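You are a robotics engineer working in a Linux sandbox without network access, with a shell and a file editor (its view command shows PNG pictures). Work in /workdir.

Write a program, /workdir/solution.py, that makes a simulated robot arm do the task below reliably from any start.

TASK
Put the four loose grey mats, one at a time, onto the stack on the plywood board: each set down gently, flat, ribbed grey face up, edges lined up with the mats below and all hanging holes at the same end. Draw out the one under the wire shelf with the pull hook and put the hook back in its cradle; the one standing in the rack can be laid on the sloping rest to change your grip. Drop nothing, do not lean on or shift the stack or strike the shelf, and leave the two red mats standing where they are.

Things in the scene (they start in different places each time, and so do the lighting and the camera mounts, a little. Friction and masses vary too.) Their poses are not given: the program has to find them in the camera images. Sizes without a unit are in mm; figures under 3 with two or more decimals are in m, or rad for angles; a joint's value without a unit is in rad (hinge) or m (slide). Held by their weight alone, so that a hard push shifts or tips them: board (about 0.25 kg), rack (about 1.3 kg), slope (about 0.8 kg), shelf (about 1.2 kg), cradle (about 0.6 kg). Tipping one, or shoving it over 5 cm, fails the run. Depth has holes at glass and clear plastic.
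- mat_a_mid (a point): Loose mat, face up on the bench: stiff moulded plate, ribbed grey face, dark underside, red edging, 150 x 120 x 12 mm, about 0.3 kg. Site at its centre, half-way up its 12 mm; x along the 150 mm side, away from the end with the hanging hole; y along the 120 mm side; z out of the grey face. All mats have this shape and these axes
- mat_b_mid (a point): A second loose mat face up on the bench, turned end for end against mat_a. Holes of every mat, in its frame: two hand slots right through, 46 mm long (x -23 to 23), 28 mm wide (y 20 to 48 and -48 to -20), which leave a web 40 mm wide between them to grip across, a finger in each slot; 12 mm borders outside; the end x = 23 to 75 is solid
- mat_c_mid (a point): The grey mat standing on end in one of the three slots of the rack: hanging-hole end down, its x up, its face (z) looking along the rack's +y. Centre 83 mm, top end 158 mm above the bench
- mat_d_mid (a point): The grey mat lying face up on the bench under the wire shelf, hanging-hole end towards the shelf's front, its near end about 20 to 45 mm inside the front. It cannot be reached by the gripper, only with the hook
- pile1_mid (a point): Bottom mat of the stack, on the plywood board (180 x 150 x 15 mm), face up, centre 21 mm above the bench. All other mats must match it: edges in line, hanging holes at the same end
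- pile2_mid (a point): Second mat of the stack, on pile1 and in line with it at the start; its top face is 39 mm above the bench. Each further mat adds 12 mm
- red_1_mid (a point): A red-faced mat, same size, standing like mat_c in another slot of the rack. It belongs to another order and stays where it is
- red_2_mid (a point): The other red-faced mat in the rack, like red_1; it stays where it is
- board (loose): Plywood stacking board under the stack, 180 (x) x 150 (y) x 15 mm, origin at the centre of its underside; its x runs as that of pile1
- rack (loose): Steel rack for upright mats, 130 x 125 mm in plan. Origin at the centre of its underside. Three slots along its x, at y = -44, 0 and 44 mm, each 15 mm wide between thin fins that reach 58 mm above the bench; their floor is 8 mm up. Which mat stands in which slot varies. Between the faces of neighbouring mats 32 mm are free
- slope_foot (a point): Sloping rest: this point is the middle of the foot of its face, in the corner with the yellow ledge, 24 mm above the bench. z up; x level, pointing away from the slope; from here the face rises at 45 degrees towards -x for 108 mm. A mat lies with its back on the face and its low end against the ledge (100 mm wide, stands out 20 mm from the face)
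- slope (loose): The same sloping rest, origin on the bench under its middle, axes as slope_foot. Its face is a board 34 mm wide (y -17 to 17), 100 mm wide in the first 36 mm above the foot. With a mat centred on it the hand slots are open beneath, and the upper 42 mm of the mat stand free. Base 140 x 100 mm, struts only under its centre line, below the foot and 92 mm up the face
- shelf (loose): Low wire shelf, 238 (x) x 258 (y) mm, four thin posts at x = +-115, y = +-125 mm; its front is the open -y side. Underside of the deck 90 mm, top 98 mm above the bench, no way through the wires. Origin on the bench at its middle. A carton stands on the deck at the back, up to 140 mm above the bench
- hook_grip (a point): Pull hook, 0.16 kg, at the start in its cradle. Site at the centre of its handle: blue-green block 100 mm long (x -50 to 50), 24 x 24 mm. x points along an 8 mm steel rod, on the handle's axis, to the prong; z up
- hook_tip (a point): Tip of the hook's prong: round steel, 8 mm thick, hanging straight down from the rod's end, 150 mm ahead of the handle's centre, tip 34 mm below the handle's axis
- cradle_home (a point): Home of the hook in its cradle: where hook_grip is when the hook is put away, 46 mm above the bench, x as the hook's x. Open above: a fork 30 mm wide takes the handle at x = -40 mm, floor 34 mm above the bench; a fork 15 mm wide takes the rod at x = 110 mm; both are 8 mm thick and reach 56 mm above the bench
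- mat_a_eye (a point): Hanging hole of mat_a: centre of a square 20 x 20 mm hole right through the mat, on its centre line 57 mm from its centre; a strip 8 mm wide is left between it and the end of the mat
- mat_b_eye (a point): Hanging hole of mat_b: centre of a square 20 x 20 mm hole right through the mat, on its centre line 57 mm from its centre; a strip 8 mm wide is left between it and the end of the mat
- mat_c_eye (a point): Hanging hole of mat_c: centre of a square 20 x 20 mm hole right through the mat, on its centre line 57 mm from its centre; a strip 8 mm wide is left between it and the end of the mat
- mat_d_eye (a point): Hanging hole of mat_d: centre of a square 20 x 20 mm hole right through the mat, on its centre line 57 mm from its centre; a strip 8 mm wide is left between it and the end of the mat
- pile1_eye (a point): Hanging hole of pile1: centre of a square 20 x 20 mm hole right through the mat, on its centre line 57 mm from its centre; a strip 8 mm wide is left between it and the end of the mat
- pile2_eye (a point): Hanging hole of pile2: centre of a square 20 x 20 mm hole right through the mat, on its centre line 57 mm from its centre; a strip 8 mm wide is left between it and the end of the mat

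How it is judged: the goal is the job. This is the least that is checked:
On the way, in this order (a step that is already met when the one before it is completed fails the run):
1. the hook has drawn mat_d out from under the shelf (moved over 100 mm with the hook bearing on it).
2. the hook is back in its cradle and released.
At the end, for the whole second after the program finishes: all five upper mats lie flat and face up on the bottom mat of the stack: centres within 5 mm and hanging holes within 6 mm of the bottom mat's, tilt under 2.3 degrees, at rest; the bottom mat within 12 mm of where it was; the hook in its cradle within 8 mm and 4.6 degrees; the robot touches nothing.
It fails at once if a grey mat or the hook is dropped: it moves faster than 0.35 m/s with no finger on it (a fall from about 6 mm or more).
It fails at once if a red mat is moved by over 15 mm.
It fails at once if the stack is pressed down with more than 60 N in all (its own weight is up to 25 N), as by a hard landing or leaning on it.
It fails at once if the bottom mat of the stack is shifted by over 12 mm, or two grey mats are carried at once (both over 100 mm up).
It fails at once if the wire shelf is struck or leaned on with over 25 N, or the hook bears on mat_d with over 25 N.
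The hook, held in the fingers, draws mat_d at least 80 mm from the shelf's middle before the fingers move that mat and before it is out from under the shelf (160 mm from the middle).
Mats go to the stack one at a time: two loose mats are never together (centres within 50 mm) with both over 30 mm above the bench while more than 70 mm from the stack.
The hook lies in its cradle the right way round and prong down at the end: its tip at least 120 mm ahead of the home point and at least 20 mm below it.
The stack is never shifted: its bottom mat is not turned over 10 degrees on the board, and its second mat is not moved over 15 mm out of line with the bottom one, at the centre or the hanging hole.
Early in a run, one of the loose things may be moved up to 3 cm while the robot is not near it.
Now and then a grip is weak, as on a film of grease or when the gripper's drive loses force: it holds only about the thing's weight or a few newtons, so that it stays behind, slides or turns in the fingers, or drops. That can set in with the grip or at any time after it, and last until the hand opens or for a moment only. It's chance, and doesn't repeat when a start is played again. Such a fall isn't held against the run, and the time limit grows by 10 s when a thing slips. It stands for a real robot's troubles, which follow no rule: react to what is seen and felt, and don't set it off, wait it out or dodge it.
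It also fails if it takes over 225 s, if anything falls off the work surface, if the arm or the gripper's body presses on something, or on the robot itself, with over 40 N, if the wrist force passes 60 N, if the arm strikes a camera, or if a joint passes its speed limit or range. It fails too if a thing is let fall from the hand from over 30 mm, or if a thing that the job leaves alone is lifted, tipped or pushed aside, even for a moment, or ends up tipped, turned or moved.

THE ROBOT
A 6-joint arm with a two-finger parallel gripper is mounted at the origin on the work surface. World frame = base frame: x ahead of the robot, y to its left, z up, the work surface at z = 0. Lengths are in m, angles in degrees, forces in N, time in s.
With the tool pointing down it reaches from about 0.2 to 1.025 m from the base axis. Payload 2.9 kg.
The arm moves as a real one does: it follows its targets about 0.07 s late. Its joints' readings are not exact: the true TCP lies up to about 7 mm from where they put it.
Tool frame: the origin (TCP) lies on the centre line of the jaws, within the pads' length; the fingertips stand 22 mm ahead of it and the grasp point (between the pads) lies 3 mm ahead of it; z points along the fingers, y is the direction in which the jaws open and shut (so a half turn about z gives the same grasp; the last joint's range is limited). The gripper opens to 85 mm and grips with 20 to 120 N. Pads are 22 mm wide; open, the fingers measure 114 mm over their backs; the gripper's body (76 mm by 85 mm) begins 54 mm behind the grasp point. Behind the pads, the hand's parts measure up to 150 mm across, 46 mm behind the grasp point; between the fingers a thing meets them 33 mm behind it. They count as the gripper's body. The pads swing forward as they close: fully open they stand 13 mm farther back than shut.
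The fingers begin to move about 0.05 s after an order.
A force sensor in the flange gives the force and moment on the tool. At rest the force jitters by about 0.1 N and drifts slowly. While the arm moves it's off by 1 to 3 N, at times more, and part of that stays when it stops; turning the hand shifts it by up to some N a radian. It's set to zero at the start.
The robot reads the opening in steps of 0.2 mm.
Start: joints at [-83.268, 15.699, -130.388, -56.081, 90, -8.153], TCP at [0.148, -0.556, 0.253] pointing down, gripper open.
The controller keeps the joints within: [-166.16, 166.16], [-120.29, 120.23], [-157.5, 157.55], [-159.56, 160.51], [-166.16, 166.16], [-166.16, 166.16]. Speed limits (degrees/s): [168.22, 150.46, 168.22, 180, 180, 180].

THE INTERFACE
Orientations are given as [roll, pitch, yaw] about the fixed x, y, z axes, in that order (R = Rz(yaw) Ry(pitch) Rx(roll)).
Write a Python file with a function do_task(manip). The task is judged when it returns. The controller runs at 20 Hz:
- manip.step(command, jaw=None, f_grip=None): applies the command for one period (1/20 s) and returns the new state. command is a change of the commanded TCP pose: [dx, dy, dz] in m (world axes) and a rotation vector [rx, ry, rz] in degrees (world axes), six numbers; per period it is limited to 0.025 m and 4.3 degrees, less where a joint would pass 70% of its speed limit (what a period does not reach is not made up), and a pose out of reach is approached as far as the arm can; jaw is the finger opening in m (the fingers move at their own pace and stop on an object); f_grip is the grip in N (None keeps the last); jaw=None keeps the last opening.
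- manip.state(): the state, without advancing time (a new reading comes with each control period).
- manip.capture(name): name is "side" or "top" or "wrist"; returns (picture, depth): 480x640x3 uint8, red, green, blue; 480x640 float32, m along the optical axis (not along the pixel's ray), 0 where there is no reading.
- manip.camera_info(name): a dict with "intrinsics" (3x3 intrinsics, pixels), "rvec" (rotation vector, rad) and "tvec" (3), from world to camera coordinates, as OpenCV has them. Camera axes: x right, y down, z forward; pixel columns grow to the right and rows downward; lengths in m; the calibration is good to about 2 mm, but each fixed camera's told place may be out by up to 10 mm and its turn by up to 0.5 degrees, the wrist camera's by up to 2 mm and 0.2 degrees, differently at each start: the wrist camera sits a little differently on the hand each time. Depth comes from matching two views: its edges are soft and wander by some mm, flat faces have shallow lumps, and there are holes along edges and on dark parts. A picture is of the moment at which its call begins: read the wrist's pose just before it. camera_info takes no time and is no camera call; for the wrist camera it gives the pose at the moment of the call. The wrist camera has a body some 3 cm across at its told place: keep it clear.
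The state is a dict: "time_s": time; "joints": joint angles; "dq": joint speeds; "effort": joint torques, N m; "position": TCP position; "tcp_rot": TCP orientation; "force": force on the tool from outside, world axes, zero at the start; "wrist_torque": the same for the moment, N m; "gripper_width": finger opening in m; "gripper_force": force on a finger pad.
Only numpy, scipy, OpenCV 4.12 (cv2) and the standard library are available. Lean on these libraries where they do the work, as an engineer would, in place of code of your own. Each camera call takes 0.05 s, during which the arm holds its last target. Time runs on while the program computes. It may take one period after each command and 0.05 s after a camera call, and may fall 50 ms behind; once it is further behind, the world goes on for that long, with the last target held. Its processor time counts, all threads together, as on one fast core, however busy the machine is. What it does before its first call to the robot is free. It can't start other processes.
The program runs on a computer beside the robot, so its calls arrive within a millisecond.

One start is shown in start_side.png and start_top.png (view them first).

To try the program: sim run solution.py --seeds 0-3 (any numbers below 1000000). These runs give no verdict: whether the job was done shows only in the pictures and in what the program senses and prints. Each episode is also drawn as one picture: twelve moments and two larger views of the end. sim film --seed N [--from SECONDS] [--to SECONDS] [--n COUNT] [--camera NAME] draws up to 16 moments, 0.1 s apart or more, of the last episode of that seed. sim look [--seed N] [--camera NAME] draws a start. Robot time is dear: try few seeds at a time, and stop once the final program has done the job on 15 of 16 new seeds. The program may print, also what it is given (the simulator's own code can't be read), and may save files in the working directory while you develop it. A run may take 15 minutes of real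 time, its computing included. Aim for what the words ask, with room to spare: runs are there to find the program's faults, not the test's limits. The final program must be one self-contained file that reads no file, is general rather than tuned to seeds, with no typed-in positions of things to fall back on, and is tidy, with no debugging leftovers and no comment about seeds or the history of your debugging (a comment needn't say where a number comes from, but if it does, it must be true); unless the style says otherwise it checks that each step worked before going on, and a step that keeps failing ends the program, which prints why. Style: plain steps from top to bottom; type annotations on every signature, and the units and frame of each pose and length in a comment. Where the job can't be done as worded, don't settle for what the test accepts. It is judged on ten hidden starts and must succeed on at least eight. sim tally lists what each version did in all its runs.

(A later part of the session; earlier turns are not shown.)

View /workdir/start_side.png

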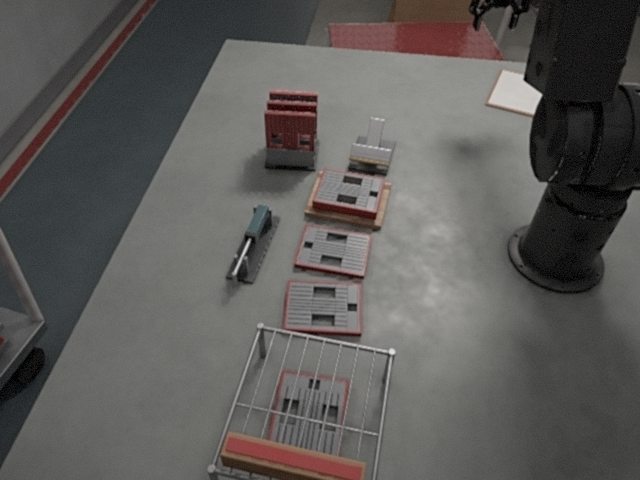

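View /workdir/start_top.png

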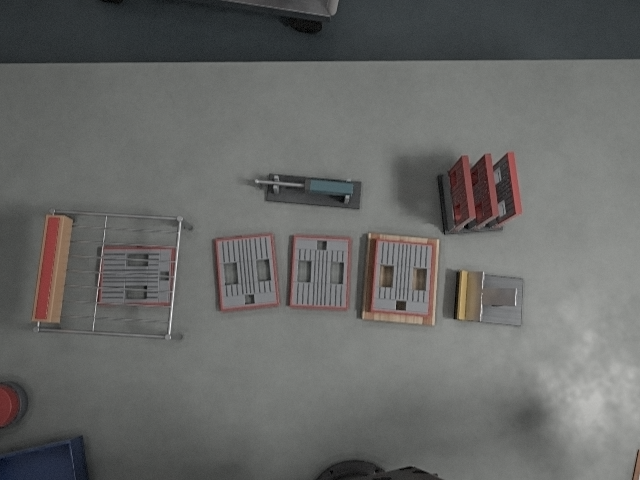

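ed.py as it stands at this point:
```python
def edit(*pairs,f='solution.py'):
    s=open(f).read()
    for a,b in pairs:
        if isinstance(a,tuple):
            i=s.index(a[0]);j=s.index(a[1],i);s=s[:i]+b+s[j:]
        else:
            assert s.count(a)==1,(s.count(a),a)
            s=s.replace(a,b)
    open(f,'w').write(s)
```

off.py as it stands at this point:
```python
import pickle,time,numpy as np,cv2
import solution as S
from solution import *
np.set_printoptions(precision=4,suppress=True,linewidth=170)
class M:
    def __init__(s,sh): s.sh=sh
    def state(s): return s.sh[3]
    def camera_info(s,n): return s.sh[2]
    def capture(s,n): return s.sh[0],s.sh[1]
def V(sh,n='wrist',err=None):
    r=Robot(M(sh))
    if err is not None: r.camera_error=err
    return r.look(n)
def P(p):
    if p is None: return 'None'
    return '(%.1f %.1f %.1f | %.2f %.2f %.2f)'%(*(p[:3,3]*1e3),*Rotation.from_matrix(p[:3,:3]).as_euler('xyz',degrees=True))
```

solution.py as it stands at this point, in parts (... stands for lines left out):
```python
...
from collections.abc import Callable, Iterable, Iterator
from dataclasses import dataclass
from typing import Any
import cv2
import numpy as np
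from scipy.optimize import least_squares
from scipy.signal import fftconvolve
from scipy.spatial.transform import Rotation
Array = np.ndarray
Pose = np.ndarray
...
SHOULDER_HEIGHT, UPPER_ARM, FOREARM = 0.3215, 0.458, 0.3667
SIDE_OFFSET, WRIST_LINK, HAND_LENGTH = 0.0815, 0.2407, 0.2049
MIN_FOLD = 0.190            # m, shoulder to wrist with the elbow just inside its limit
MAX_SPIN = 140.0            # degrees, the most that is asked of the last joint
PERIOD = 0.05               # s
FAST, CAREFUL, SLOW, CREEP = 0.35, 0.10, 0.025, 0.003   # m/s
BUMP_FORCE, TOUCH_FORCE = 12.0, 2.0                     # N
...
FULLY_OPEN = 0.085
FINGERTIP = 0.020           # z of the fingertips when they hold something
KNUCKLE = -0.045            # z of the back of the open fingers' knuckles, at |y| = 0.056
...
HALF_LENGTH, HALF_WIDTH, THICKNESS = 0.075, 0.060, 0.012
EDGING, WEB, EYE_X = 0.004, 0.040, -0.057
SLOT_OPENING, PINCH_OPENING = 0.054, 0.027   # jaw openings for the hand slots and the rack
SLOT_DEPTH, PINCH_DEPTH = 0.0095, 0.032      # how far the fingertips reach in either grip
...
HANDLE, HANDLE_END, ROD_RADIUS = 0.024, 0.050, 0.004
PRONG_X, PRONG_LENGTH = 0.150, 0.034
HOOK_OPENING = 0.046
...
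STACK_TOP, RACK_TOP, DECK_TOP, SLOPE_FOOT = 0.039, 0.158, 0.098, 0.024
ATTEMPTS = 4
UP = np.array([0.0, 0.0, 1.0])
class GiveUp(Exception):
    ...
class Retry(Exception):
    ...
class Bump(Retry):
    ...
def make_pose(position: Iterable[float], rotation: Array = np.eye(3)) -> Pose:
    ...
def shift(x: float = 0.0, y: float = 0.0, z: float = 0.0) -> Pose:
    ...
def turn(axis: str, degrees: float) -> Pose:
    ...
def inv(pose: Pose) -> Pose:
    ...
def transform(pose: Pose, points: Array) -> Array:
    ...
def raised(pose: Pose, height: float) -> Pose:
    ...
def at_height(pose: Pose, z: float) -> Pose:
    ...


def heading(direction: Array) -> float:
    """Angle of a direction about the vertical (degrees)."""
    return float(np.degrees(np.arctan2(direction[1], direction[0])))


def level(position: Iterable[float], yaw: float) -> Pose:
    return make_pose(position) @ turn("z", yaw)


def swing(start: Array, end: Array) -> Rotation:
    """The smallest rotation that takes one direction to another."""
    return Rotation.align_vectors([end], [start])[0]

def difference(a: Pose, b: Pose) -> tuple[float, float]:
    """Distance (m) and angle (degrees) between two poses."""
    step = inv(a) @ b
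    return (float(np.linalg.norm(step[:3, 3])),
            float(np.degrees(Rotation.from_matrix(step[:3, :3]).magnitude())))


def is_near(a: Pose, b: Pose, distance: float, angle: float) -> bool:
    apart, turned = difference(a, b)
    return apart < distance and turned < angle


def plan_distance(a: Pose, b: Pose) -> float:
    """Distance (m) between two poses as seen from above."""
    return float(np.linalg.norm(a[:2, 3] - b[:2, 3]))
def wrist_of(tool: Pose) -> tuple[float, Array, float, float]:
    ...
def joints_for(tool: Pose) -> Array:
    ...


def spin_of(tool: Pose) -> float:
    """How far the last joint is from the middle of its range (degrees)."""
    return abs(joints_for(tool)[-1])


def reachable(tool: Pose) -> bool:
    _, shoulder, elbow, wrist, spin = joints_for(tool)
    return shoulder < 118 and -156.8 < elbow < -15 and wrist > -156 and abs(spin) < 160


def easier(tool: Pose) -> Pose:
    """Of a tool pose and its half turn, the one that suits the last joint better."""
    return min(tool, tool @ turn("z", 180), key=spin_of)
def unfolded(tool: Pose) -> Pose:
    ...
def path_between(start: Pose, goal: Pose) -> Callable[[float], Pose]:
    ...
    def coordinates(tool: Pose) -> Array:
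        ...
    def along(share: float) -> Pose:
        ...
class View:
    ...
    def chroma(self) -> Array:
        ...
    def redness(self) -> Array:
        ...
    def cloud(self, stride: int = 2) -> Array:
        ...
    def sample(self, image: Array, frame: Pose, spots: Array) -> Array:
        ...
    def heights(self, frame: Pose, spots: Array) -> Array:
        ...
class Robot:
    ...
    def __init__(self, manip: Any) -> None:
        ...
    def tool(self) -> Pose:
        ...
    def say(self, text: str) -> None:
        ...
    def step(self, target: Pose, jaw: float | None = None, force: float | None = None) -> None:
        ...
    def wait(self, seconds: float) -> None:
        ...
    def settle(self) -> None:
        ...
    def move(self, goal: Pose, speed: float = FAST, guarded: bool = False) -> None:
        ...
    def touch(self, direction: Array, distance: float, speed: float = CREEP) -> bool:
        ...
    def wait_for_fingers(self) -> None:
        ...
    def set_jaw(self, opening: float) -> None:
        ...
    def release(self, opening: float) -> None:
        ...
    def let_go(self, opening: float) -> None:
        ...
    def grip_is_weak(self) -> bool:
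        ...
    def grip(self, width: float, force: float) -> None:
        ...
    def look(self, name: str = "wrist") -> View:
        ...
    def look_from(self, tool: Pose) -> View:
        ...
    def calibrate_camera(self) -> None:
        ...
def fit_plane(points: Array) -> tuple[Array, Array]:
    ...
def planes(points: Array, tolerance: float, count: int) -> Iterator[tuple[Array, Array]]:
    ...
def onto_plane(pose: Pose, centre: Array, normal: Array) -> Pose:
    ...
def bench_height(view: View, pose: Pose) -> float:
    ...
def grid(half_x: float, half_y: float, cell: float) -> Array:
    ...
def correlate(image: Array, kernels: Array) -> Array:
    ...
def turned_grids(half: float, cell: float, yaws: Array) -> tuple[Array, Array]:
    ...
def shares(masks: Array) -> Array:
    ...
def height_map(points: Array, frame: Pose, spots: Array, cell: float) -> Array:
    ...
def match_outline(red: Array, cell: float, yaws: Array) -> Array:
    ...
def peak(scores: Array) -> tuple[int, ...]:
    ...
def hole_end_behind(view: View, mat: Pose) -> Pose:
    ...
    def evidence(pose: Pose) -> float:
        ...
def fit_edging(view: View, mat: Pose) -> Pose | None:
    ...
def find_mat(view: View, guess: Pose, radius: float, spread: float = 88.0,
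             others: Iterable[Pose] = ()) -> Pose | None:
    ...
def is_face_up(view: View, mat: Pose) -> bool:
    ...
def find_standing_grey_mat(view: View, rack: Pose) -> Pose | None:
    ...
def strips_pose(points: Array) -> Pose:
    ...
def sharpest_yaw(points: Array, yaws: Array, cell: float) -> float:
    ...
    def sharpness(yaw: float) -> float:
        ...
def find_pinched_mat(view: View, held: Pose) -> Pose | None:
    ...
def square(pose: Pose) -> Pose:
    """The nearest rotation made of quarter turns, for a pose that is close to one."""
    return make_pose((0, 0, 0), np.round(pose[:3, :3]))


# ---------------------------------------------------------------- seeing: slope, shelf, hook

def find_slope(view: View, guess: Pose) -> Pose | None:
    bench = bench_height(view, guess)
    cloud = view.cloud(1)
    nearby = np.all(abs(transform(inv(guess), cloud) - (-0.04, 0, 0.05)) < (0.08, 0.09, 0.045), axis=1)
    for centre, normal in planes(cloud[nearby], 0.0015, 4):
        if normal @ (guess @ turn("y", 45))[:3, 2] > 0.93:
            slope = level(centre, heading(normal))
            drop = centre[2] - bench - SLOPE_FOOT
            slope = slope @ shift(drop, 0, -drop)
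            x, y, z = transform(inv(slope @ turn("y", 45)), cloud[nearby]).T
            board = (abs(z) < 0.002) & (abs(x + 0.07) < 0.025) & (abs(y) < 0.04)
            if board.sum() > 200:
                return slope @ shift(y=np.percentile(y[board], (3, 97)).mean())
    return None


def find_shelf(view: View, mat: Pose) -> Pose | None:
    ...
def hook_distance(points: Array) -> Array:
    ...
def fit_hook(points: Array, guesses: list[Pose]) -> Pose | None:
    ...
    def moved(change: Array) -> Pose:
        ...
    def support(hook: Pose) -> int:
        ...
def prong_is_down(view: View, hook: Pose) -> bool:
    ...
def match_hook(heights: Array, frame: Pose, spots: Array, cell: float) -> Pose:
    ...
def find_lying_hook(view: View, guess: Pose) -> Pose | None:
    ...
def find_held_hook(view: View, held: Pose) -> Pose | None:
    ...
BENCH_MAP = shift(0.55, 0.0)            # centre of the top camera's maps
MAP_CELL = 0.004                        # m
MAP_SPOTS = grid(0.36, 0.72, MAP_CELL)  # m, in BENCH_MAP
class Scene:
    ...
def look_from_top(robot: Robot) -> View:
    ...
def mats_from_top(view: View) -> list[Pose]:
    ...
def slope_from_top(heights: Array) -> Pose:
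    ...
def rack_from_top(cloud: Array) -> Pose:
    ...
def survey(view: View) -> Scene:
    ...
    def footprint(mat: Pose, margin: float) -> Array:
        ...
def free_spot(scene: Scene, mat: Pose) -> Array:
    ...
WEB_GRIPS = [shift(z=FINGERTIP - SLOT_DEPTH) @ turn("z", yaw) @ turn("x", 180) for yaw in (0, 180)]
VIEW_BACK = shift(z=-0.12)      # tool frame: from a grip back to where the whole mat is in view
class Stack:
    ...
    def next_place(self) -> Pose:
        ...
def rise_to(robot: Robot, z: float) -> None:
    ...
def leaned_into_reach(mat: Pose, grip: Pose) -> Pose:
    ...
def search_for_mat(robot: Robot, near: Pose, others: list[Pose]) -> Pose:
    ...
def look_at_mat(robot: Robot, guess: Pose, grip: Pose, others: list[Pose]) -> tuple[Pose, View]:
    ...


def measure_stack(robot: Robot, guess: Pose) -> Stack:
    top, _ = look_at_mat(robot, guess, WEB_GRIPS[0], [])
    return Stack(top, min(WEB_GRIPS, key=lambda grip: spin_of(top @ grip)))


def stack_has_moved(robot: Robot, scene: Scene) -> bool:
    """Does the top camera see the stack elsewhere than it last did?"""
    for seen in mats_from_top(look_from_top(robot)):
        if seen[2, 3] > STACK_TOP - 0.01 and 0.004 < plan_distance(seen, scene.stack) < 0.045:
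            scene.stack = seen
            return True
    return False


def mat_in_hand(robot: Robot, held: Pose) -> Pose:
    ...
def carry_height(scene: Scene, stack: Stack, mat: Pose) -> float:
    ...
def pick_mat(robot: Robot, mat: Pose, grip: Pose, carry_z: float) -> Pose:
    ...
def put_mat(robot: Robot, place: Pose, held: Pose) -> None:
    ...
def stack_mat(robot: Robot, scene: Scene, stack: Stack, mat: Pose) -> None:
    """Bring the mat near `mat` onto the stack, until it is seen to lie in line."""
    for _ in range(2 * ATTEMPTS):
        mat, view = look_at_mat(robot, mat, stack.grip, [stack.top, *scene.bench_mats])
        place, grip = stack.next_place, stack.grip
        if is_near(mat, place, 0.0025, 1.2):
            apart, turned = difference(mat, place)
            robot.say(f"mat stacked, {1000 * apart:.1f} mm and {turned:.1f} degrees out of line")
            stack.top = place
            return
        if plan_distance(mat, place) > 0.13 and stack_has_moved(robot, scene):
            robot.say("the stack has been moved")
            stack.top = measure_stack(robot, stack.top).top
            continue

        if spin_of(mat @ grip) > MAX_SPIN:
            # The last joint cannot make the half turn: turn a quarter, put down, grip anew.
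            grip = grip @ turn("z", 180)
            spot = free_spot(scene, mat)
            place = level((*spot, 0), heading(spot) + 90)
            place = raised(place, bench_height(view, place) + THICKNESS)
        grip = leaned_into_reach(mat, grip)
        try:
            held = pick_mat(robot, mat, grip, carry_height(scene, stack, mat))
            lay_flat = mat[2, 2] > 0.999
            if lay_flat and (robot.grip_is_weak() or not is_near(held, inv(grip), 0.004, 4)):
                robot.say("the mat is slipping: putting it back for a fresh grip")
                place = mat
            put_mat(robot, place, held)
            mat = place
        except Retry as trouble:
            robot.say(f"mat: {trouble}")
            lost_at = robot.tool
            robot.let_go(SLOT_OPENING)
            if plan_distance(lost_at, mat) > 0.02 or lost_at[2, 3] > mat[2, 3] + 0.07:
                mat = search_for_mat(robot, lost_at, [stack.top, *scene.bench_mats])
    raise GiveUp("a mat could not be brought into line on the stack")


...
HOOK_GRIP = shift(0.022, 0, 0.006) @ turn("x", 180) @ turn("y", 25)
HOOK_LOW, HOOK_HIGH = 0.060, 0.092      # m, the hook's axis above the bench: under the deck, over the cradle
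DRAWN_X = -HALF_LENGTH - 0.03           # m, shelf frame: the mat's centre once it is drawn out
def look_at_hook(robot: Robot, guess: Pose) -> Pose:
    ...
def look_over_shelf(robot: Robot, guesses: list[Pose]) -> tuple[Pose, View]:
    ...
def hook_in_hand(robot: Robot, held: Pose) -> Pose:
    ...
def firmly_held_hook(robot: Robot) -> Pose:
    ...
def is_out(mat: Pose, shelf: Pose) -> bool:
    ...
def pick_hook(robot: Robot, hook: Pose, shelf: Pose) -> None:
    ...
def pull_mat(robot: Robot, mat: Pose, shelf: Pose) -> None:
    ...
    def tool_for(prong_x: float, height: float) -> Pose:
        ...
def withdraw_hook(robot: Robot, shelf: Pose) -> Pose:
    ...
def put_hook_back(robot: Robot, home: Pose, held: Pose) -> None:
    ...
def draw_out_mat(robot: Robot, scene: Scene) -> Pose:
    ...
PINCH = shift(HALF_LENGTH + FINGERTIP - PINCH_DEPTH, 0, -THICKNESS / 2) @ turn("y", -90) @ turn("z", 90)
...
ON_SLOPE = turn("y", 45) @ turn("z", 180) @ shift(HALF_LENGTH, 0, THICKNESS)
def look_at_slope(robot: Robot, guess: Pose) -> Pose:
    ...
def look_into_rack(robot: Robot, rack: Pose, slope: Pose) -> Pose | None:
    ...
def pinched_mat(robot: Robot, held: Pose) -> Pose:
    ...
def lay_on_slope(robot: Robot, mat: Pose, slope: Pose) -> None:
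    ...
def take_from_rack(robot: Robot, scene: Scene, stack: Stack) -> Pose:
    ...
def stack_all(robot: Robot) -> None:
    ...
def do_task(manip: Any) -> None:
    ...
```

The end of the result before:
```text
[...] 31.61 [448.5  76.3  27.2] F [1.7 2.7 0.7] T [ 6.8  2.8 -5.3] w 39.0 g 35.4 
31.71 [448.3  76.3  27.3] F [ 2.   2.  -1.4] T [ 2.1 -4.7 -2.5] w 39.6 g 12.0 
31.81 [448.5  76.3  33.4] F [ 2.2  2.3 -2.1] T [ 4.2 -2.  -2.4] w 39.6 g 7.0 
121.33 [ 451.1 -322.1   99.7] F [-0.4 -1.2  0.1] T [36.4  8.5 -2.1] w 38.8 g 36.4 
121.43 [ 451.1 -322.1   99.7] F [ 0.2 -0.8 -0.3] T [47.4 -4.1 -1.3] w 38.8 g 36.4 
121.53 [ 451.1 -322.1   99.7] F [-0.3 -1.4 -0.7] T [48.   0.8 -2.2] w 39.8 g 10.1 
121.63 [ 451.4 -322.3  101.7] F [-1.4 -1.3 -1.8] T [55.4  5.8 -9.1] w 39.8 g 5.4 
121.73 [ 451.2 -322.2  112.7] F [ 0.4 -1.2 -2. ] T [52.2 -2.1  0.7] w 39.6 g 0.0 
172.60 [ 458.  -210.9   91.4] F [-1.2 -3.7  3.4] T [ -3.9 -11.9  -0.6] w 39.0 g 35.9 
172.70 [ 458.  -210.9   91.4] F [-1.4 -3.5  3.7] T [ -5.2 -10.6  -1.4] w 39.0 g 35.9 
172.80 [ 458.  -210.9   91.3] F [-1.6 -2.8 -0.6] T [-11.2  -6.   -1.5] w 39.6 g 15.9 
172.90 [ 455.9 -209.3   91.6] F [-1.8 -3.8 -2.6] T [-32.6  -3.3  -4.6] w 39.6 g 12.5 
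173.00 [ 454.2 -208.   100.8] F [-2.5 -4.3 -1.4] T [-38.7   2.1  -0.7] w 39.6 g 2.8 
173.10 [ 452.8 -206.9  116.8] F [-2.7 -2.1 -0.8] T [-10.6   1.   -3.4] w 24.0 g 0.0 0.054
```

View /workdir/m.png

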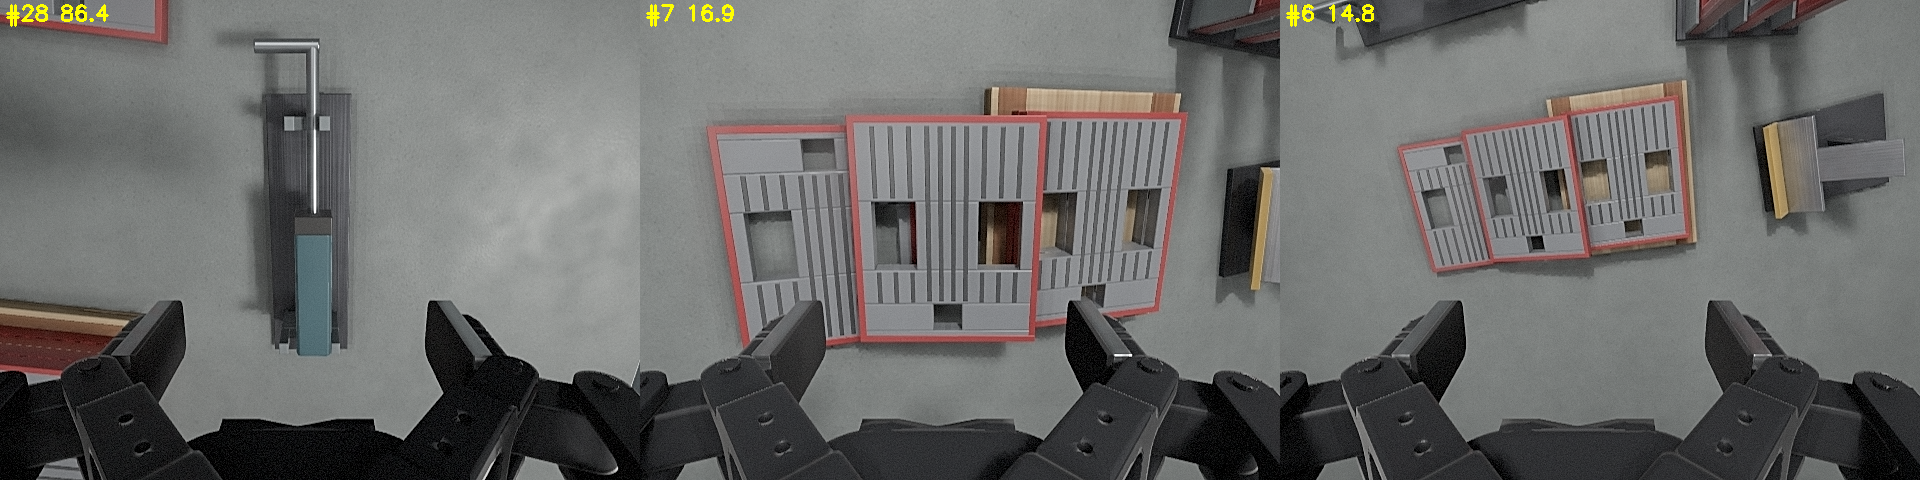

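```bash
cd /workdir; cat > e.py <<'E'
from ed import edit
edit(('''            robot.say("the stack has been moved")
            stack.top = measure_stack(robot, stack.top).top
            continue
''','''            top = measure_stack(robot, stack.top).top
            if not is_near(top, stack.top, 0.003, 1.5):
                robot.say("the stack has been moved")
                stack.top = top
            continue
'''),
("stack_has_moved(robot, scene):","stack_seems_moved(robot, scene):"),("def stack_has_moved","def stack_seems_moved"))
E
python3 e.py; awk 'length>120{print FILENAME": "FNR": "length}' solution.py; wc -l solution.py; python3 - <<'E'
import ast,re
s=open('/workdir/solution.py').read();t=ast.parse(s)
names=[n.name for n in ast.walk(t) if isinstance(n,(ast.FunctionDef,ast.ClassDef))]+[x.id for n in t.body if isinstance(n,ast.Assign) for x in ast.walk(n.targets[0]) if isinstance(x,ast.Name)]
print([n for n in names if len(re.findall(r'\b'+n+r'\b',s))<2])
print([n.name for n in ast.walk(t) if isinstance(n,ast.FunctionDef) and (n.returns is None or any(a.annotation is None and a.arg!='self' for a in n.args.args))])
E
sed -n '1,70p;690,1200p' solution.py
```

```text
1295 solution.py
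['do_task', '__init__']
[]
"""Stack four grey mats: two from the bench, one from under the shelf, one from the rack.

Lengths are in m, angles in degrees, forces in N and times in s. A pose is a 4x4
matrix, in the world (base) frame unless its comment names another. The frames:
  tool:  origin at the TCP, z along the fingers, y across the jaws, camera on the +x side
  mat:   origin at the centre of the grey face, x away from the hanging hole, z out of the face
  hook:  origin at the centre of the handle, x towards the prong, z up
  slope: origin at the middle of the foot of the face, x away from the slope, z up
  shelf: origin on the bench under the middle of the front bar, x into the shelf, z up

The top camera finds things roughly; the wrist camera measures each one just before
it is handled, again while it is held, and once more after it has been put down.
"""
from collections.abc import Callable, Iterable, Iterator
from dataclasses import dataclass
from typing import Any

import cv2
import numpy as np
from scipy.optimize import least_squares
from scipy.signal import fftconvolve
from scipy.spatial.transform import Rotation

Array = np.ndarray
Pose = np.ndarray

# The arm (m), fitted to its joint and TCP readings.
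SHOULDER_HEIGHT, UPPER_ARM, FOREARM = 0.3215, 0.458, 0.3667
SIDE_OFFSET, WRIST_LINK, HAND_LENGTH = 0.0815, 0.2407, 0.2049
MIN_FOLD = 0.190            # m, shoulder to wrist with the elbow just inside its limit
MAX_SPIN = 140.0            # degrees, the most that is asked of the last joint
PERIOD = 0.05               # s
FAST, CAREFUL, SLOW, CREEP = 0.35, 0.10, 0.025, 0.003   # m/s
BUMP_FORCE, TOUCH_FORCE = 12.0, 2.0                     # N

# The hand (m, tool frame).
FULLY_OPEN = 0.085
FINGERTIP = 0.020           # z of the fingertips when they hold something
KNUCKLE = -0.045            # z of the back of the open fingers' knuckles, at |y| = 0.056

# The mats (m, mat frame).
HALF_LENGTH, HALF_WIDTH, THICKNESS = 0.075, 0.060, 0.012
EDGING, WEB, EYE_X = 0.004, 0.040, -0.057
SLOT_OPENING, PINCH_OPENING = 0.054, 0.027   # jaw openings for the hand slots and the rack
SLOT_DEPTH, PINCH_DEPTH = 0.0095, 0.032      # how far the fingertips reach in either grip

# The hook (m, hook frame).
HANDLE, HANDLE_END, ROD_RADIUS = 0.024, 0.050, 0.004
PRONG_X, PRONG_LENGTH = 0.150, 0.034
HOOK_OPENING = 0.046

# Heights above the bench (m).
STACK_TOP, RACK_TOP, DECK_TOP, SLOPE_FOOT = 0.039, 0.158, 0.098, 0.024

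ATTEMPTS = 4
UP = np.array([0.0, 0.0, 1.0])


class GiveUp(Exception):
    """The job cannot go on."""


class Retry(Exception):
    """A step went wrong in a way that a fresh look and a fresh grip may cure."""


class Bump(Retry):
    """A guarded move met something."""


    x, y, z = transform(inv(hook), view.cloud(1)).T
    reach = np.hypot(y, z)
    return np.sum((abs(x - PRONG_X) < 0.005) & (reach > 0.012) & (reach < PRONG_LENGTH) & (z > -0.002)) < 60


def match_hook(heights: Array, frame: Pose, spots: Array, cell: float) -> Pose:
    """Level pose, in `frame`'s plane, where a height map shows the handle and the rod standing free."""
    yaws, middle = np.arange(-180, 180, 4.0), 0.05
    x, y = turned_grids(0.11, cell, yaws)
    kernels = np.zeros_like(x)
    for length, half_width in ((abs(x + middle) < HANDLE_END, HANDLE / 2), (abs(x - middle) < 0.048, ROD_RADIUS)):
        ridge, flanks = length & (abs(y) < half_width), length & (abs(abs(y) - half_width - 0.013) < 0.006)
        kernels += shares(ridge) - shares(flanks)
    index = peak(correlate((heights > 0.018) & (heights < 0.07), kernels))
    return frame @ level(spots[index[1:]], yaws[index[0]]) @ shift(-middle)


def find_lying_hook(view: View, guess: Pose) -> Pose | None:
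    """The hook near `guess`, in its cradle or on the bench."""
    cell = 0.003
    bench = at_height(level(guess[:3, 3], heading(guess[:3, 0])), bench_height(view, guess)) @ shift(0.05)
    spots, cloud = grid(0.2, 0.15, cell), view.cloud(1)
    cloud = cloud[abs(cloud[:, 2] - bench[2, 3] - 0.038) < 0.034]
    flat = match_hook(height_map(cloud, bench, spots, cell), bench, spots, cell)
    cloud = cloud[np.all(abs(transform(inv(flat), cloud)[:, :2] - (0.05, 0)) < (0.12, 0.02), axis=1)]
    return fit_hook(cloud, [flat @ shift(z=height) @ turn("y", pitch)
                            for height in np.arange(0.012, 0.06, 0.002) for pitch in range(-14, 15, 2)])


def find_held_hook(view: View, held: Pose) -> Pose | None:
    """Pose (tool frame) of the hook in the fingers, which may have slid or turned since `held`."""
    local = transform(inv(view.tool), view.cloud(1))
    local = local[(abs(local[:, 1]) < 0.010) & (local[:, 2] > -0.035)]
    local = local[(transform(view.tool, local)[:, 2] > 0.02) & (np.linalg.norm(local, axis=1) < 0.2)]
    return fit_hook(local, [turn("y", pitch) @ held @ shift(slide, 0, -drop)
                            for pitch in range(-45, 46, 3)
                            for slide in np.arange(-0.012, 0.05, 0.012)
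                            for drop in np.arange(0, 0.021, 0.005)])


# ---------------------------------------------------------------- seeing: the whole bench

BENCH_MAP = shift(0.55, 0.0)            # centre of the top camera's maps
MAP_CELL = 0.004                        # m
MAP_SPOTS = grid(0.36, 0.72, MAP_CELL)  # m, in BENCH_MAP


@dataclass
class Scene:
    """Rough poses from the top camera."""
    stack: Pose             # its top mat
    bench_mats: list[Pose]
    shelf_mat: Pose
    hook: Pose
    slope: Pose
    rack: Pose              # middle of the standing mats' top ends, x along the slots
    fixtures: Array         # map of the bench: True where something other than a loose mat stands


def look_from_top(robot: Robot) -> View:
    """A top view, turned and lifted so that the bench is at z = 0."""
    view = robot.look("top")
    cloud = view.cloud(4)
    for centre, normal in planes(cloud[abs(cloud[:, 2]) < 0.04], 0.004, 1):
        eye = make_pose(view.camera[:3, 3])
        fix = eye @ make_pose((0, 0, 0), swing(normal, UP).as_matrix()) @ inv(eye)
        fix = raised(fix, -transform(fix, centre)[2])
        return View(view.rgb, transform(np.float32(fix), view.points), view.intrinsics, fix @ view.camera, view.tool)
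    raise GiveUp("the top camera does not see the bench")


def mats_from_top(view: View) -> list[Pose]:
    """The mats that lie flat on the bench or on the stack, clearest first."""
    frame = raised(BENCH_MAP, (THICKNESS + STACK_TOP) / 2)
    thin_red = cv2.morphologyEx(cv2.GaussianBlur(view.redness(), (3, 3), 0), cv2.MORPH_TOPHAT, np.ones((9, 9)))
    red = np.clip(np.nan_to_num(view.sample(thin_red, frame, MAP_SPOTS)) / 0.05, 0, 1)
    yaws = np.arange(-90, 90, 5.0)
    scores = match_outline(red, MAP_CELL, yaws)
    mats = []
    while scores.max() > 0.3:
        index = peak(scores)
        weights = np.maximum(scores.max(axis=0) - 0.5 * scores[index], 0)
        weights *= np.linalg.norm(MAP_SPOTS - MAP_SPOTS[index[1:]], axis=2) < 2 * MAP_CELL
        spot = np.average(MAP_SPOTS, axis=(0, 1), weights=weights)
        scores[:, np.linalg.norm(MAP_SPOTS - spot, axis=2) < 0.1] = 0
        mat = frame @ level(spot, yaws[index[0]])
        face = np.nanpercentile(view.heights(mat, grid(0.07, 0.055, MAP_CELL)), 40)
        sight = mat[:3, 3] - view.camera[:3, 3]
        mat = shift(*(sight * face / sight[2])) @ mat
        if mat[2, 3] > THICKNESS / 2:
            mats.append(hole_end_behind(view, mat))
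    return mats


def slope_from_top(heights: Array) -> Pose:
    """Where the slope's shape fits the height map with the least squared error."""
    yaws = np.arange(-180, 180, 10.0)
    x, y = turned_grids(0.1, MAP_CELL, yaws)
    window = (x > -0.08) & (x < 0.022) & (abs(y) < 0.06)
    solid = (x > -0.076) & (x < 0.016) & (abs(y) < np.where(x > -0.026, 0.05, 0.017))
    model = np.where(solid, SLOPE_FOOT + abs(x), 0.004) * window
    heights = np.minimum(heights, 0.2)
    errors = (correlate(heights**2, window) - 2 * correlate(heights, model)
              + np.sum(model**2, axis=(1, 2), keepdims=True))
    index = peak(-errors)
    return raised(BENCH_MAP, SLOPE_FOOT) @ level(MAP_SPOTS[index[1:]], yaws[index[0]])


def rack_from_top(cloud: Array) -> Pose:
    """The standing mats' top ends: the place where most of `cloud` (world, m) is at their height."""
    points = cloud[abs(cloud[:, 2] - RACK_TOP) < 0.008]
    if len(points) < 100:
        raise GiveUp("the top camera does not see the rack")
    near = np.linalg.norm(points[::len(points) // 200 + 1, None] - points, axis=2) < 0.1
    centre = points[near[np.argmax(near.sum(axis=1))]].mean(axis=0)
    return strips_pose(points[np.linalg.norm(points - centre, axis=1) < 0.1])


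def survey(view: View) -> Scene:
    cloud = view.cloud(1)
    heights = height_map(cloud, BENCH_MAP, MAP_SPOTS, MAP_CELL)
    seen = mats_from_top(view)
    stacks = [mat for mat in seen if abs(mat[2, 3] - STACK_TOP) < 0.01]
    mats = [at_height(mat, THICKNESS) for mat in seen if abs(mat[2, 3] - THICKNESS) < 0.01][:3]
    if not stacks or len(mats) < 3:
        raise GiveUp(f"the top camera sees {len(stacks)} stacks and {len(mats)} lying mats, not 1 and 3")

    def footprint(mat: Pose, margin: float) -> Array:
        local = abs(transform(inv(mat) @ BENCH_MAP, MAP_SPOTS))
        return (local[..., 0] < HALF_LENGTH + margin) & (local[..., 1] < HALF_WIDTH + margin)

    mats.sort(key=lambda mat: np.sum(heights[footprint(mat, 0.0)] > 0.05))
    fixtures = cv2.medianBlur(heights, 3) > 0.011
    for mat in mats[:2]:
        fixtures &= ~footprint(mat, 0.009)

    hook = match_hook(heights, BENCH_MAP, MAP_SPOTS, MAP_CELL)
    return Scene(stacks[0], mats[:2], mats[2], hook, slope_from_top(heights), rack_from_top(cloud), fixtures)


def free_spot(scene: Scene, mat: Pose) -> Array:
    """A place on the bench (world x, y in m) near `mat` with room to turn a mat round."""
    spots = transform(BENCH_MAP, MAP_SPOTS)[..., :2]
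    taken = scene.fixtures.copy()
    for other in scene.bench_mats:
        taken |= np.linalg.norm(spots - other[:2, 3], axis=2) < np.hypot(HALF_LENGTH, HALF_WIDTH)
    room = cv2.distanceTransform(np.uint8(~taken), cv2.DIST_L2, 5) * MAP_CELL
    room *= abs(np.linalg.norm(spots, axis=2) - 0.6) < 0.13
    index = peak(np.minimum(room, 0.17) - 0.1 * np.linalg.norm(spots - mat[:2, 3], axis=2))
    if room[index] < 0.12:
        raise GiveUp("there is no room on the bench to turn a mat round")
    return spots[index]


# ---------------------------------------------------------------- mats onto the stack

# Tool poses in the mat frame for the grip across the web: camera to the solid end, or to the hole.
WEB_GRIPS = [shift(z=FINGERTIP - SLOT_DEPTH) @ turn("z", yaw) @ turn("x", 180) for yaw in (0, 180)]
VIEW_BACK = shift(z=-0.12)      # tool frame: from a grip back to where the whole mat is in view


@dataclass
class Stack:
    top: Pose       # where the topmost mat lies if it is in line with those the stack began with
    grip: Pose      # tool pose in the mat frame with which mats are put on it

    @property
    def next_place(self) -> Pose:
        return self.top @ shift(z=THICKNESS)


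def rise_to(robot: Robot, z: float) -> None:
    """Move straight up to world `z` (m), if the tool is lower."""
    if robot.target[2, 3] < z - 0.001:
        robot.move(at_height(robot.target, z))


def leaned_into_reach(mat: Pose, grip: Pose) -> Pose:
    """`grip` (mat frame), leaned about the jaws' axis as little as the joints' ranges require."""
    for lean in sorted(range(-24, 25, 4), key=abs):
        corner = 0.011 * abs(np.sin(np.radians(lean)))      # m, how much lower a pad's corner then reaches
        leaned = grip @ shift(z=FINGERTIP - corner / 2) @ turn("y", lean) @ shift(z=-FINGERTIP)
        if reachable(mat @ leaned) and reachable(unfolded(mat @ leaned @ VIEW_BACK)):
            return leaned
    raise GiveUp("a mat lies out of reach")


def search_for_mat(robot: Robot, near: Pose, others: list[Pose]) -> Pose:
    """Look from high up for a mat that has ended up somewhere around `near`."""
    robot.set_jaw(FULLY_OPEN)
    rise_to(robot, RACK_TOP + 0.06)
    for out, aside in ((0, 0), (-0.12, 0), (0, -0.2), (0, 0.2), (0.15, 0)):
        guess = level((*near[:2, 3], 0.04), heading(near[:3, 3])) @ shift(out, aside)
        view = robot.look_from(guess @ shift(z=0.32) @ turn("x", 180))
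        mat = find_mat(view, guess, 0.2, others=others)
        if mat is not None:
            mat = hole_end_behind(view, mat)
            if not is_face_up(view, mat):
                raise GiveUp("a mat has fallen face down")
            return mat
    raise GiveUp("a mat is not to be seen lying anywhere near where it should be")


def look_at_mat(robot: Robot, guess: Pose, grip: Pose, others: list[Pose]) -> tuple[Pose, View]:
    """Measure the mat near `guess` that is none of `others`, from in line with `grip` (mat frame)."""
    for _ in range(ATTEMPTS):
        robot.set_jaw(FULLY_OPEN)
        side = grip if spin_of(guess @ grip) < MAX_SPIN else grip @ turn("z", 180)
        view = robot.look_from(guess @ leaned_into_reach(guess, side) @ VIEW_BACK)
        mat = find_mat(view, guess, 0.07, others=others)
        if mat is None:
            guess = search_for_mat(robot, guess, others)
        elif is_near(mat, guess, 0.045, 25):
            return hole_end_behind(view, mat), view
        else:
            guess = hole_end_behind(view, mat)
    raise GiveUp("a mat could not be measured")


def measure_stack(robot: Robot, guess: Pose) -> Stack:
    top, _ = look_at_mat(robot, guess, WEB_GRIPS[0], [])
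    return Stack(top, min(WEB_GRIPS, key=lambda grip: spin_of(top @ grip)))


def stack_seems_moved(robot: Robot, scene: Scene) -> bool:
    """Does the top camera see the stack elsewhere than it last did?"""
    for seen in mats_from_top(look_from_top(robot)):
        if seen[2, 3] > STACK_TOP - 0.01 and 0.004 < plan_distance(seen, scene.stack) < 0.045:
            scene.stack = seen
            return True
    return False


def mat_in_hand(robot: Robot, held: Pose) -> Pose:
    """Measure the held mat's pose (tool frame), last known as `held`."""
    view = robot.look()
    mat = find_mat(view, view.tool @ held, 0.025, spread=4)
    if mat is None:
        raise Retry("the mat is not seen in the hand")
    return inv(view.tool) @ mat


def carry_height(scene: Scene, stack: Stack, mat: Pose) -> float:
    """World z (m) for the carried mat's face: clear of the stack, of whatever
    the mat leans on, and of the rack and the slope if it starts on their side."""
    high_end = mat[2, 3] + np.hypot(HALF_LENGTH * mat[2, 0], HALF_WIDTH * mat[2, 1])
    height = max(stack.next_place[2, 3], high_end) + 0.022
    if min(plan_distance(mat, scene.rack), plan_distance(mat, scene.slope)) < plan_distance(mat, stack.top):
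        return max(height, RACK_TOP + 0.035)
    return height


def pick_mat(robot: Robot, mat: Pose, grip: Pose, carry_z: float) -> Pose:
    """Grip the web and lift the mat's face to world `carry_z` (m). Returns its pose in the tool frame."""
    tool = mat @ grip
    robot.set_jaw(SLOT_OPENING)
    robot.move(tool @ shift(z=-0.02))
    robot.settle()
    robot.move(tool, SLOW, guarded=True)
    robot.settle()
    robot.grip(WEB, 35.0)
    robot.move(raised(tool, carry_z - mat[2, 3]), 2 * CAREFUL)
    robot.wait(0.15)
    return mat_in_hand(robot, inv(grip))


def put_mat(robot: Robot, place: Pose, held: Pose) -> None:
    """Carry the mat (`held`, tool frame) over `place`, feel it down and let go."""
    over = raised(place, 0.012) @ inv(held)
    robot.move(at_height(over, max(robot.target[2, 3], over[2, 3])), 0.3)
    robot.move(over, 2 * CAREFUL, guarded=True)
    for _ in range(ATTEMPTS):
        robot.settle()
        before, held = held, mat_in_hand(robot, held)
        if is_near(before, held, 0.002, 1.5):
            break
        robot.move(raised(place, 0.012) @ inv(held), CAREFUL)
    robot.move(raised(place, 0.0025) @ inv(held), SLOW, guarded=True)
    robot.settle()
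    if not robot.touch(-UP, 0.007):
        raise Retry("the mat met nothing where it should have landed")
    robot.release(SLOT_OPENING)
    robot.move(robot.target @ shift(z=-0.025), CAREFUL)


def stack_mat(robot: Robot, scene: Scene, stack: Stack, mat: Pose) -> None:
    """Bring the mat near `mat` onto the stack, until it is seen to lie in line."""
    for _ in range(2 * ATTEMPTS):
        mat, view = look_at_mat(robot, mat, stack.grip, [stack.top, *scene.bench_mats])
        place, grip = stack.next_place, stack.grip
        if is_near(mat, place, 0.0025, 1.2):
            apart, turned = difference(mat, place)
            robot.say(f"mat stacked, {1000 * apart:.1f} mm and {turned:.1f} degrees out of line")
            stack.top = place
            return
        if plan_distance(mat, place) > 0.13 and stack_seems_moved(robot, scene):
            top = measure_stack(robot, stack.top).top
            if not is_near(top, stack.top, 0.003, 1.5):
                robot.say("the stack has been moved")
                stack.top = top
            continue

        if spin_of(mat @ grip) > MAX_SPIN:
            # The last joint cannot make the half turn: turn a quarter, put down, grip anew.
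            grip = grip @ turn("z", 180)
            spot = free_spot(scene, mat)
            place = level((*spot, 0), heading(spot) + 90)
            place = raised(place, bench_height(view, place) + THICKNESS)
        grip = leaned_into_reach(mat, grip)
        try:
            held = pick_mat(robot, mat, grip, carry_height(scene, stack, mat))
            lay_flat = mat[2, 2] > 0.999
            if lay_flat and (robot.grip_is_weak() or not is_near(held, inv(grip), 0.004, 4)):
                robot.say("the mat is slipping: putting it back for a fresh grip")
                place = mat
            put_mat(robot, place, held)
            mat = place
        except Retry as trouble:
            robot.say(f"mat: {trouble}")
            lost_at = robot.tool
            robot.let_go(SLOT_OPENING)
            if plan_distance(lost_at, mat) > 0.02 or lost_at[2, 3] > mat[2, 3] + 0.07:
                mat = search_for_mat(robot, lost_at, [stack.top, *scene.bench_mats])
    raise GiveUp("a mat could not be brought into line on the stack")


# ---------------------------------------------------------------- the mat under the shelf

# Tool pose in the hook frame: near its balance point, leaning back so that the hand
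# keeps away from the shelf and the camera sees the prong.
HOOK_GRIP = shift(0.022, 0, 0.006) @ turn("x", 180) @ turn("y", 25)
HOOK_LOW, HOOK_HIGH = 0.060, 0.092      # m, the hook's axis above the bench: under the deck, over the cradle
DRAWN_X = -HALF_LENGTH - 0.03           # m, shelf frame: the mat's centre once it is drawn out


def look_at_hook(robot: Robot, guess: Pose) -> Pose:
    robot.set_jaw(FULLY_OPEN)
    for height in (0.19, 0.27):
        view = robot.look_from(level((*guess[:2, 3], height), heading(guess[:3, 0])) @ shift(0.04) @ turn("x", 180))
        hook = find_lying_hook(view, guess)
        if hook is not None:
            if not prong_is_down(view, hook):
                raise GiveUp("the hook has rolled over, and the hand cannot stand it up")
            return hook
    raise GiveUp("the hook is not to be seen where it should be")


def look_over_shelf(robot: Robot, guesses: list[Pose]) -> tuple[Pose, View]:
    """Measure the mat near one of `guesses` from above the shelf and its carton."""
    rise_to(robot, 0.17)
    robot.set_jaw(FULLY_OPEN)
    for guess in guesses:
        view = robot.look_from(at_height(guess @ shift(-0.06) @ turn("x", 180), 0.22))
        mat = find_mat(view, guess, 0.1, spread=48)
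        if mat is not None:
            return mat, view
    raise GiveUp("the mat under the shelf is not to be seen")


def hook_in_hand(robot: Robot, held: Pose) -> Pose:
    """Measure the held hook's pose (tool frame), last known as `held`."""
    for _ in range(2):
        robot.settle()
        seen = find_held_hook(robot.look(), held)
        if seen is not None:
            return seen
    raise Retry("the hook is not seen in the hand")


def firmly_held_hook(robot: Robot) -> Pose:
    """The hook's pose (tool frame), provided that it still sits as it was gripped."""
    held = hook_in_hand(robot, inv(HOOK_GRIP))
    if robot.grip_is_weak() or not is_near(inv(held), HOOK_GRIP, 0.006, 5):
        raise Retry("it is slipping in the fingers")
    return held


def is_out(mat: Pose, shelf: Pose) -> bool:
    """Is all of the mat far enough in front of the shelf to be lifted past its front bar?"""
    local = inv(shelf) @ mat
    return local[0, 3] + HALF_LENGTH * abs(local[0, 0]) + HALF_WIDTH * abs(local[0, 1]) < -0.012


def pick_hook(robot: Robot, hook: Pose, shelf: Pose) -> None:
    """Grip the handle and lift the hook, level, as far as is safe where it lies."""
    tool = hook @ HOOK_GRIP
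    under_deck = (inv(shelf) @ hook @ shift(PRONG_X))[0, 3] > -0.02
    carry_z = shelf[2, 3] + (HOOK_LOW if under_deck else HOOK_HIGH)
    robot.set_jaw(HOOK_OPENING)
    robot.move(tool @ shift(z=-0.04))
    robot.settle()
    robot.move(tool, CAREFUL / 2, guarded=True)
    robot.settle()
    robot.grip(HANDLE, 60.0)
    robot.move(level((*hook[:2, 3], carry_z), heading(hook[:3, 0])) @ HOOK_GRIP, CAREFUL / 2)


def pull_mat(robot: Robot, mat: Pose, shelf: Pose) -> None:
    """Put the prong in the hanging hole and draw the mat clear of the shelf."""
    eye_x, eye_y, _ = transform(inv(shelf) @ mat, np.array([EYE_X, 0, 0]))      # shelf frame
    engaged = PRONG_LENGTH + 0.003
    drawn_x = DRAWN_X + EYE_X

    def tool_for(prong_x: float, height: float) -> Pose:
        """Prong at shelf x, in line with the hole; hook level at `height` above the bench."""
        return shelf @ shift(prong_x - PRONG_X, eye_y, height) @ inv(held)

    held = firmly_held_hook(robot)
    if (inv(shelf) @ robot.target @ held)[2, 3] > HOOK_LOW + 0.01:
        robot.move(tool_for(min(eye_x, -0.04), HOOK_HIGH), 0.25)
        robot.move(tool_for(min(eye_x, -0.04), HOOK_LOW), CAREFUL)
        held = firmly_held_hook(robot)
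    robot.move(tool_for(eye_x, HOOK_LOW - 0.004), CAREFUL, guarded=True)
    held = firmly_held_hook(robot)
    robot.move(tool_for(eye_x, engaged + 0.013), SLOW)
    robot.settle()
    robot.move(tool_for(eye_x, engaged), SLOW / 2, guarded=True)
    robot.move(tool_for(drawn_x - 0.006, engaged), CAREFUL, guarded=True)
    robot.move(tool_for(drawn_x, engaged), SLOW)


def withdraw_hook(robot: Robot, shelf: Pose) -> Pose:
    """Lift the prong out of the mat, back it out from under the deck and raise the hook,
    level, to carrying height. Returns the hook's pose in the tool frame."""
    hook = robot.target @ inv(HOOK_GRIP)
    robot.move(raised(robot.target, max(shelf[2, 3] + HOOK_LOW - hook[2, 3], 0.0)), CAREFUL / 2)
    held = hook_in_hand(robot, inv(HOOK_GRIP))
    inside = (inv(shelf) @ robot.target @ held @ shift(PRONG_X))[0, 3] + 0.03
    if inside > 0:
        robot.move(shift(*(-inside * shelf[:3, 0])) @ robot.target, CAREFUL)
    hook = robot.target @ held
    robot.move(level((*hook[:2, 3], shelf[2, 3] + HOOK_HIGH), heading(hook[:3, 0])) @ inv(held), CAREFUL)
    return held


def put_hook_back(robot: Robot, home: Pose, held: Pose) -> None:
    """Lower the hook (`held`, tool frame) into the forks, feel it down and let go."""
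    for _ in range(2):
        robot.move(raised(home, 0.046) @ inv(held), 0.25)
        for height in (0.028, 0.003):
            held = hook_in_hand(robot, held)
            try:
                robot.move(raised(home, height) @ inv(held), SLOW * 1.5, guarded=True)
            except Bump:
                break
        else:
            robot.settle()
            if robot.touch(-UP, 0.008):
                robot.release(HOOK_OPENING)
                robot.move(robot.target @ shift(z=-0.04))
                return
        robot.move(raised(home, 0.046) @ inv(held), CAREFUL)
    raise GiveUp("the hook does not seat in its cradle")


def draw_out_mat(robot: Robot, scene: Scene) -> Pose:
    """Draw the mat from under the shelf and put the hook back. Returns the mat's pose."""
    # Its hanging hole is towards the open front, where the other things are.
    guess = max(scene.shelf_mat, scene.shelf_mat @ turn("z", 180),
                key=lambda mat: mat[:3, 0] @ (mat[:3, 3] - scene.stack[:3, 3]))
    mat, view = look_over_shelf(robot, [guess, guess @ shift(0.03, 0.015)])
    shelf = find_shelf(view, mat)
    if shelf is None:
        raise GiveUp("the shelf's front is not to be seen")
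    hook = home = look_at_hook(robot, scene.hook)

    for _ in range(ATTEMPTS):
        try:
            pick_hook(robot, hook, shelf)
            try:
                if not is_out(mat, shelf):
                    pull_mat(robot, mat, shelf)
            except Retry as trouble:
                if not robot.held_width:
                    raise
                robot.say(f"hook: {trouble}; putting it back for a fresh grip")
            put_hook_back(robot, home, withdraw_hook(robot, shelf))
            hook = home
        except Retry as trouble:
            robot.say(f"hook: {trouble}")
            hook = robot.tool @ inv(HOOK_GRIP)
            robot.let_go(HOOK_OPENING)
            rise_to(robot, 0.17)
        hook = look_at_hook(robot, hook)
        drawn = shelf @ shift(DRAWN_X, (inv(shelf) @ mat)[1, 3], THICKNESS)
        mat, _ = look_over_shelf(robot, [drawn, drawn @ shift(0.1), mat])
        if is_near(hook, home, 0.005, 3.5) and is_out(mat, shelf):
            robot.say("mat drawn out, hook back in its cradle")
            return mat
    raise GiveUp("the mat could not be drawn out and the hook put back")


# ---------------------------------------------------------------- the mat in the rack

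# Tool pose in the mat frame for the pinch across the thickness of the solid end.
PINCH = shift(HALF_LENGTH + FINGERTIP - PINCH_DEPTH, 0, -THICKNESS / 2) @ turn("y", -90) @ turn("z", 90)
# Mat pose in the slope frame when it lies on the face against the ledge.
ON_SLOPE = turn("y", 45) @ turn("z", 180) @ shift(HALF_LENGTH, 0, THICKNESS)


def look_at_slope(robot: Robot, guess: Pose) -> Pose:
    robot.set_jaw(FULLY_OPEN)
    tool = easier(guess @ shift(-0.02, 0, 0.18) @ turn("z", 90) @ turn("x", 180))
    for back in (0.0, 0.06):
        slope = find_slope(robot.look_from(raised(tool, back)), guess)
        if slope is not None:
            return slope
    raise GiveUp("the sloping rest is not to be seen")


def look_into_rack(robot: Robot, rack: Pose, slope: Pose) -> Pose | None:
```

```bash
cd /workdir; cat > e.py <<'E'
from ed import edit
edit((("        for height in (0.028, 0.003):","        robot.move(raised(home, 0.046) @ inv(held), CAREFUL)"),'''        try:
            for height in (0.028, 0.003):       # m above home: just over the forks, then just over their floor
                held = hook_in_hand(robot, held)
                robot.move(raised(home, height) @ inv(held), SLOW * 1.5, guarded=True)
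            robot.settle()
            if robot.touch(-UP, 0.008):
                robot.release(HOOK_OPENING)
                robot.move(robot.target @ shift(z=-0.04))
                return
        except Bump as trouble:
            robot.say(f"hook: {trouble}")
'''),
("the camera sees the prong.","the camera sees the rod."),
("""matrix, in the world (base) frame unless its comment names another. The frames:""",
"""matrix, in the world (base) frame unless its comment names another. In `pose @ shift(...)`
the lengths are along that pose's own axes; `held` is always a thing's pose in the tool
frame, and `grip` a tool pose in the thing's frame. The frames:"""),
("    engaged = PRONG_LENGTH + 0.003\n    drawn_x = DRAWN_X + EYE_X\n","    engaged = PRONG_LENGTH + 0.003      # m, the hook's axis above the bench with the prong in the hole\n    drawn_x = DRAWN_X + EYE_X           # m, shelf frame: the hole once the mat is drawn out\n"),
("    robot.move(tool_for(drawn_x - 0.006, engaged)","    # The prong bears on the hole's near side, 6 mm off its centre; ease it back before lifting.\n    robot.move(tool_for(drawn_x - 0.006, engaged)"),
("def look_at_hook(robot: Robot, guess: Pose) -> Pose:\n",'def look_at_hook(robot: Robot, guess: Pose) -> Pose:\n    """Measure the hook lying near `guess`, with the tool 0.19 m, or else 0.27 m, above the bench."""\n'),
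("def look_at_slope(robot: Robot, guess: Pose) -> Pose:\n",'def look_at_slope(robot: Robot, guess: Pose) -> Pose:\n    """Measure the sloping rest near `guess` from above."""\n'),
("def find_slope(view: View, guess: Pose) -> Pose | None:\n",'def find_slope(view: View, guess: Pose) -> Pose | None:\n    """The slope near `guess`, from the plane of its face and the edges of its narrow board."""\n'),
("def survey(view: View) -> Scene:\n",'def survey(view: View) -> Scene:\n    """Find everything in a top view. Of the three lying mats, the one with wires over it is the shelf\'s."""\n'),
("def measure_stack(robot: Robot, guess: Pose) -> Stack:\n",'def measure_stack(robot: Robot, guess: Pose) -> Stack:\n    """Measure the stack\'s top mat near `guess`, and choose the grip that suits the last joint there."""\n'),
("def level(position: Iterable[float], yaw: float) -> Pose:\n",'def level(position: Iterable[float], yaw: float) -> Pose:\n    """An upright pose at `position` (m), turned by `yaw` (degrees)."""\n'),
("def is_near(a: Pose, b: Pose, distance: float, angle: float) -> bool:\n",'def is_near(a: Pose, b: Pose, distance: float, angle: float) -> bool:\n    """Are two poses within `distance` (m) and `angle` (degrees) of each other?"""\n'),
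("def reachable(tool: Pose) -> bool:\n",'def reachable(tool: Pose) -> bool:\n    """Are the joints (degrees) inside their ranges at this tool pose?"""\n'),
("            lay_flat = mat[2, 2] > 0.999\n            if lay_flat and","            was_flat = mat[2, 2] > 0.999\n            if was_flat and"),
)
E
python3 e.py; python3 -c "import solution"; sim run solution.py --seeds 100-103
```

```text
seed 100: ran (126.0 s, 4.15 s of it while the program computed)
  peaks (forces smoothed over 0.04 s; joint_speed as a share of its limit): {'wrist_N': 12.58, 'joint_speed': 0.41}
  printed:
      17.0 s  mat stacked, 0.7 mm and 0.1 degrees out of line
      44.2 s  mat stacked, 1.1 mm and 0.1 degrees out of line
      78.0 s  mat drawn out, hook back in its cradle
      90.8 s  mat stacked, 1.0 mm and 0.0 degrees out of line
     124.5 s  mat stacked, 0.5 mm and 0.2 degrees out of line
     124.5 s  all four mats are on the stack
seed 101: ran (133.96 s, 3.61 s of it while the program computed)
  peaks (forces smoothed over 0.04 s; joint_speed as a share of its limit): {'wrist_N': 21.91, 'joint_speed': 0.41}
  printed:
      16.9 s  mat stacked, 0.4 mm and 0.1 degrees out of line
      43.5 s  mat stacked, 0.8 mm and 0.1 degrees out of line
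      77.3 s  mat drawn out, hook back in its cradle
      89.5 s  mat stacked, 0.8 mm and 0.1 degrees out of line
      97.7 s  rack: it is slipping in the fingers
     132.4 s  mat stacked, 0.5 mm and 0.1 degrees out of line
     132.4 s  all four mats are on the stack
seed 102: ran (129.29 s, 3.79 s of it while the program computed)
  peaks (forces smoothed over 0.04 s; joint_speed as a share of its limit): {'wrist_N': 12.57, 'joint_speed': 0.41}
  printed:
      16.7 s  mat stacked, 0.5 mm and 0.1 degrees out of line
      22.1 s  mat: it slipped out of the fingers
      49.3 s  mat stacked, 1.2 mm and 0.1 degrees out of line
      82.7 s  mat drawn out, hook back in its cradle
      94.7 s  mat stacked, 1.0 mm and 0.0 degrees out of line
     127.9 s  mat stacked, 0.3 mm and 0.1 degrees out of line
     127.9 s  all four mats are on the stack
seed 103: ran (124.76 s, 3.51 s of it while the program computed)
  peaks (forces smoothed over 0.04 s; joint_speed as a share of its limit): {'wrist_N': 13.1, 'joint_speed': 0.41}
  printed:
      16.0 s  mat stacked, 0.3 mm and 0.1 degrees out of line
      43.2 s  mat stacked, 0.8 mm and 0.0 degrees out of line
      77.0 s  mat drawn out, hook back in its cradle
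      89.6 s  mat stacked, 0.7 mm and 0.0 degrees out of line
     123.4 s  mat stacked, 0.7 mm and 0.1 degrees out of line
     123.4 s  all four mats are on the stack
seed 100 drawn, picture: /workdir/pics/film_89_100.png
seed 101 drawn, picture: /workdir/pics/film_89_101.png
seed 102 drawn, picture: /workdir/pics/film_89_102.png
seed 103 drawn, picture: /workdir/pics/film_89_103.png
4 run
```

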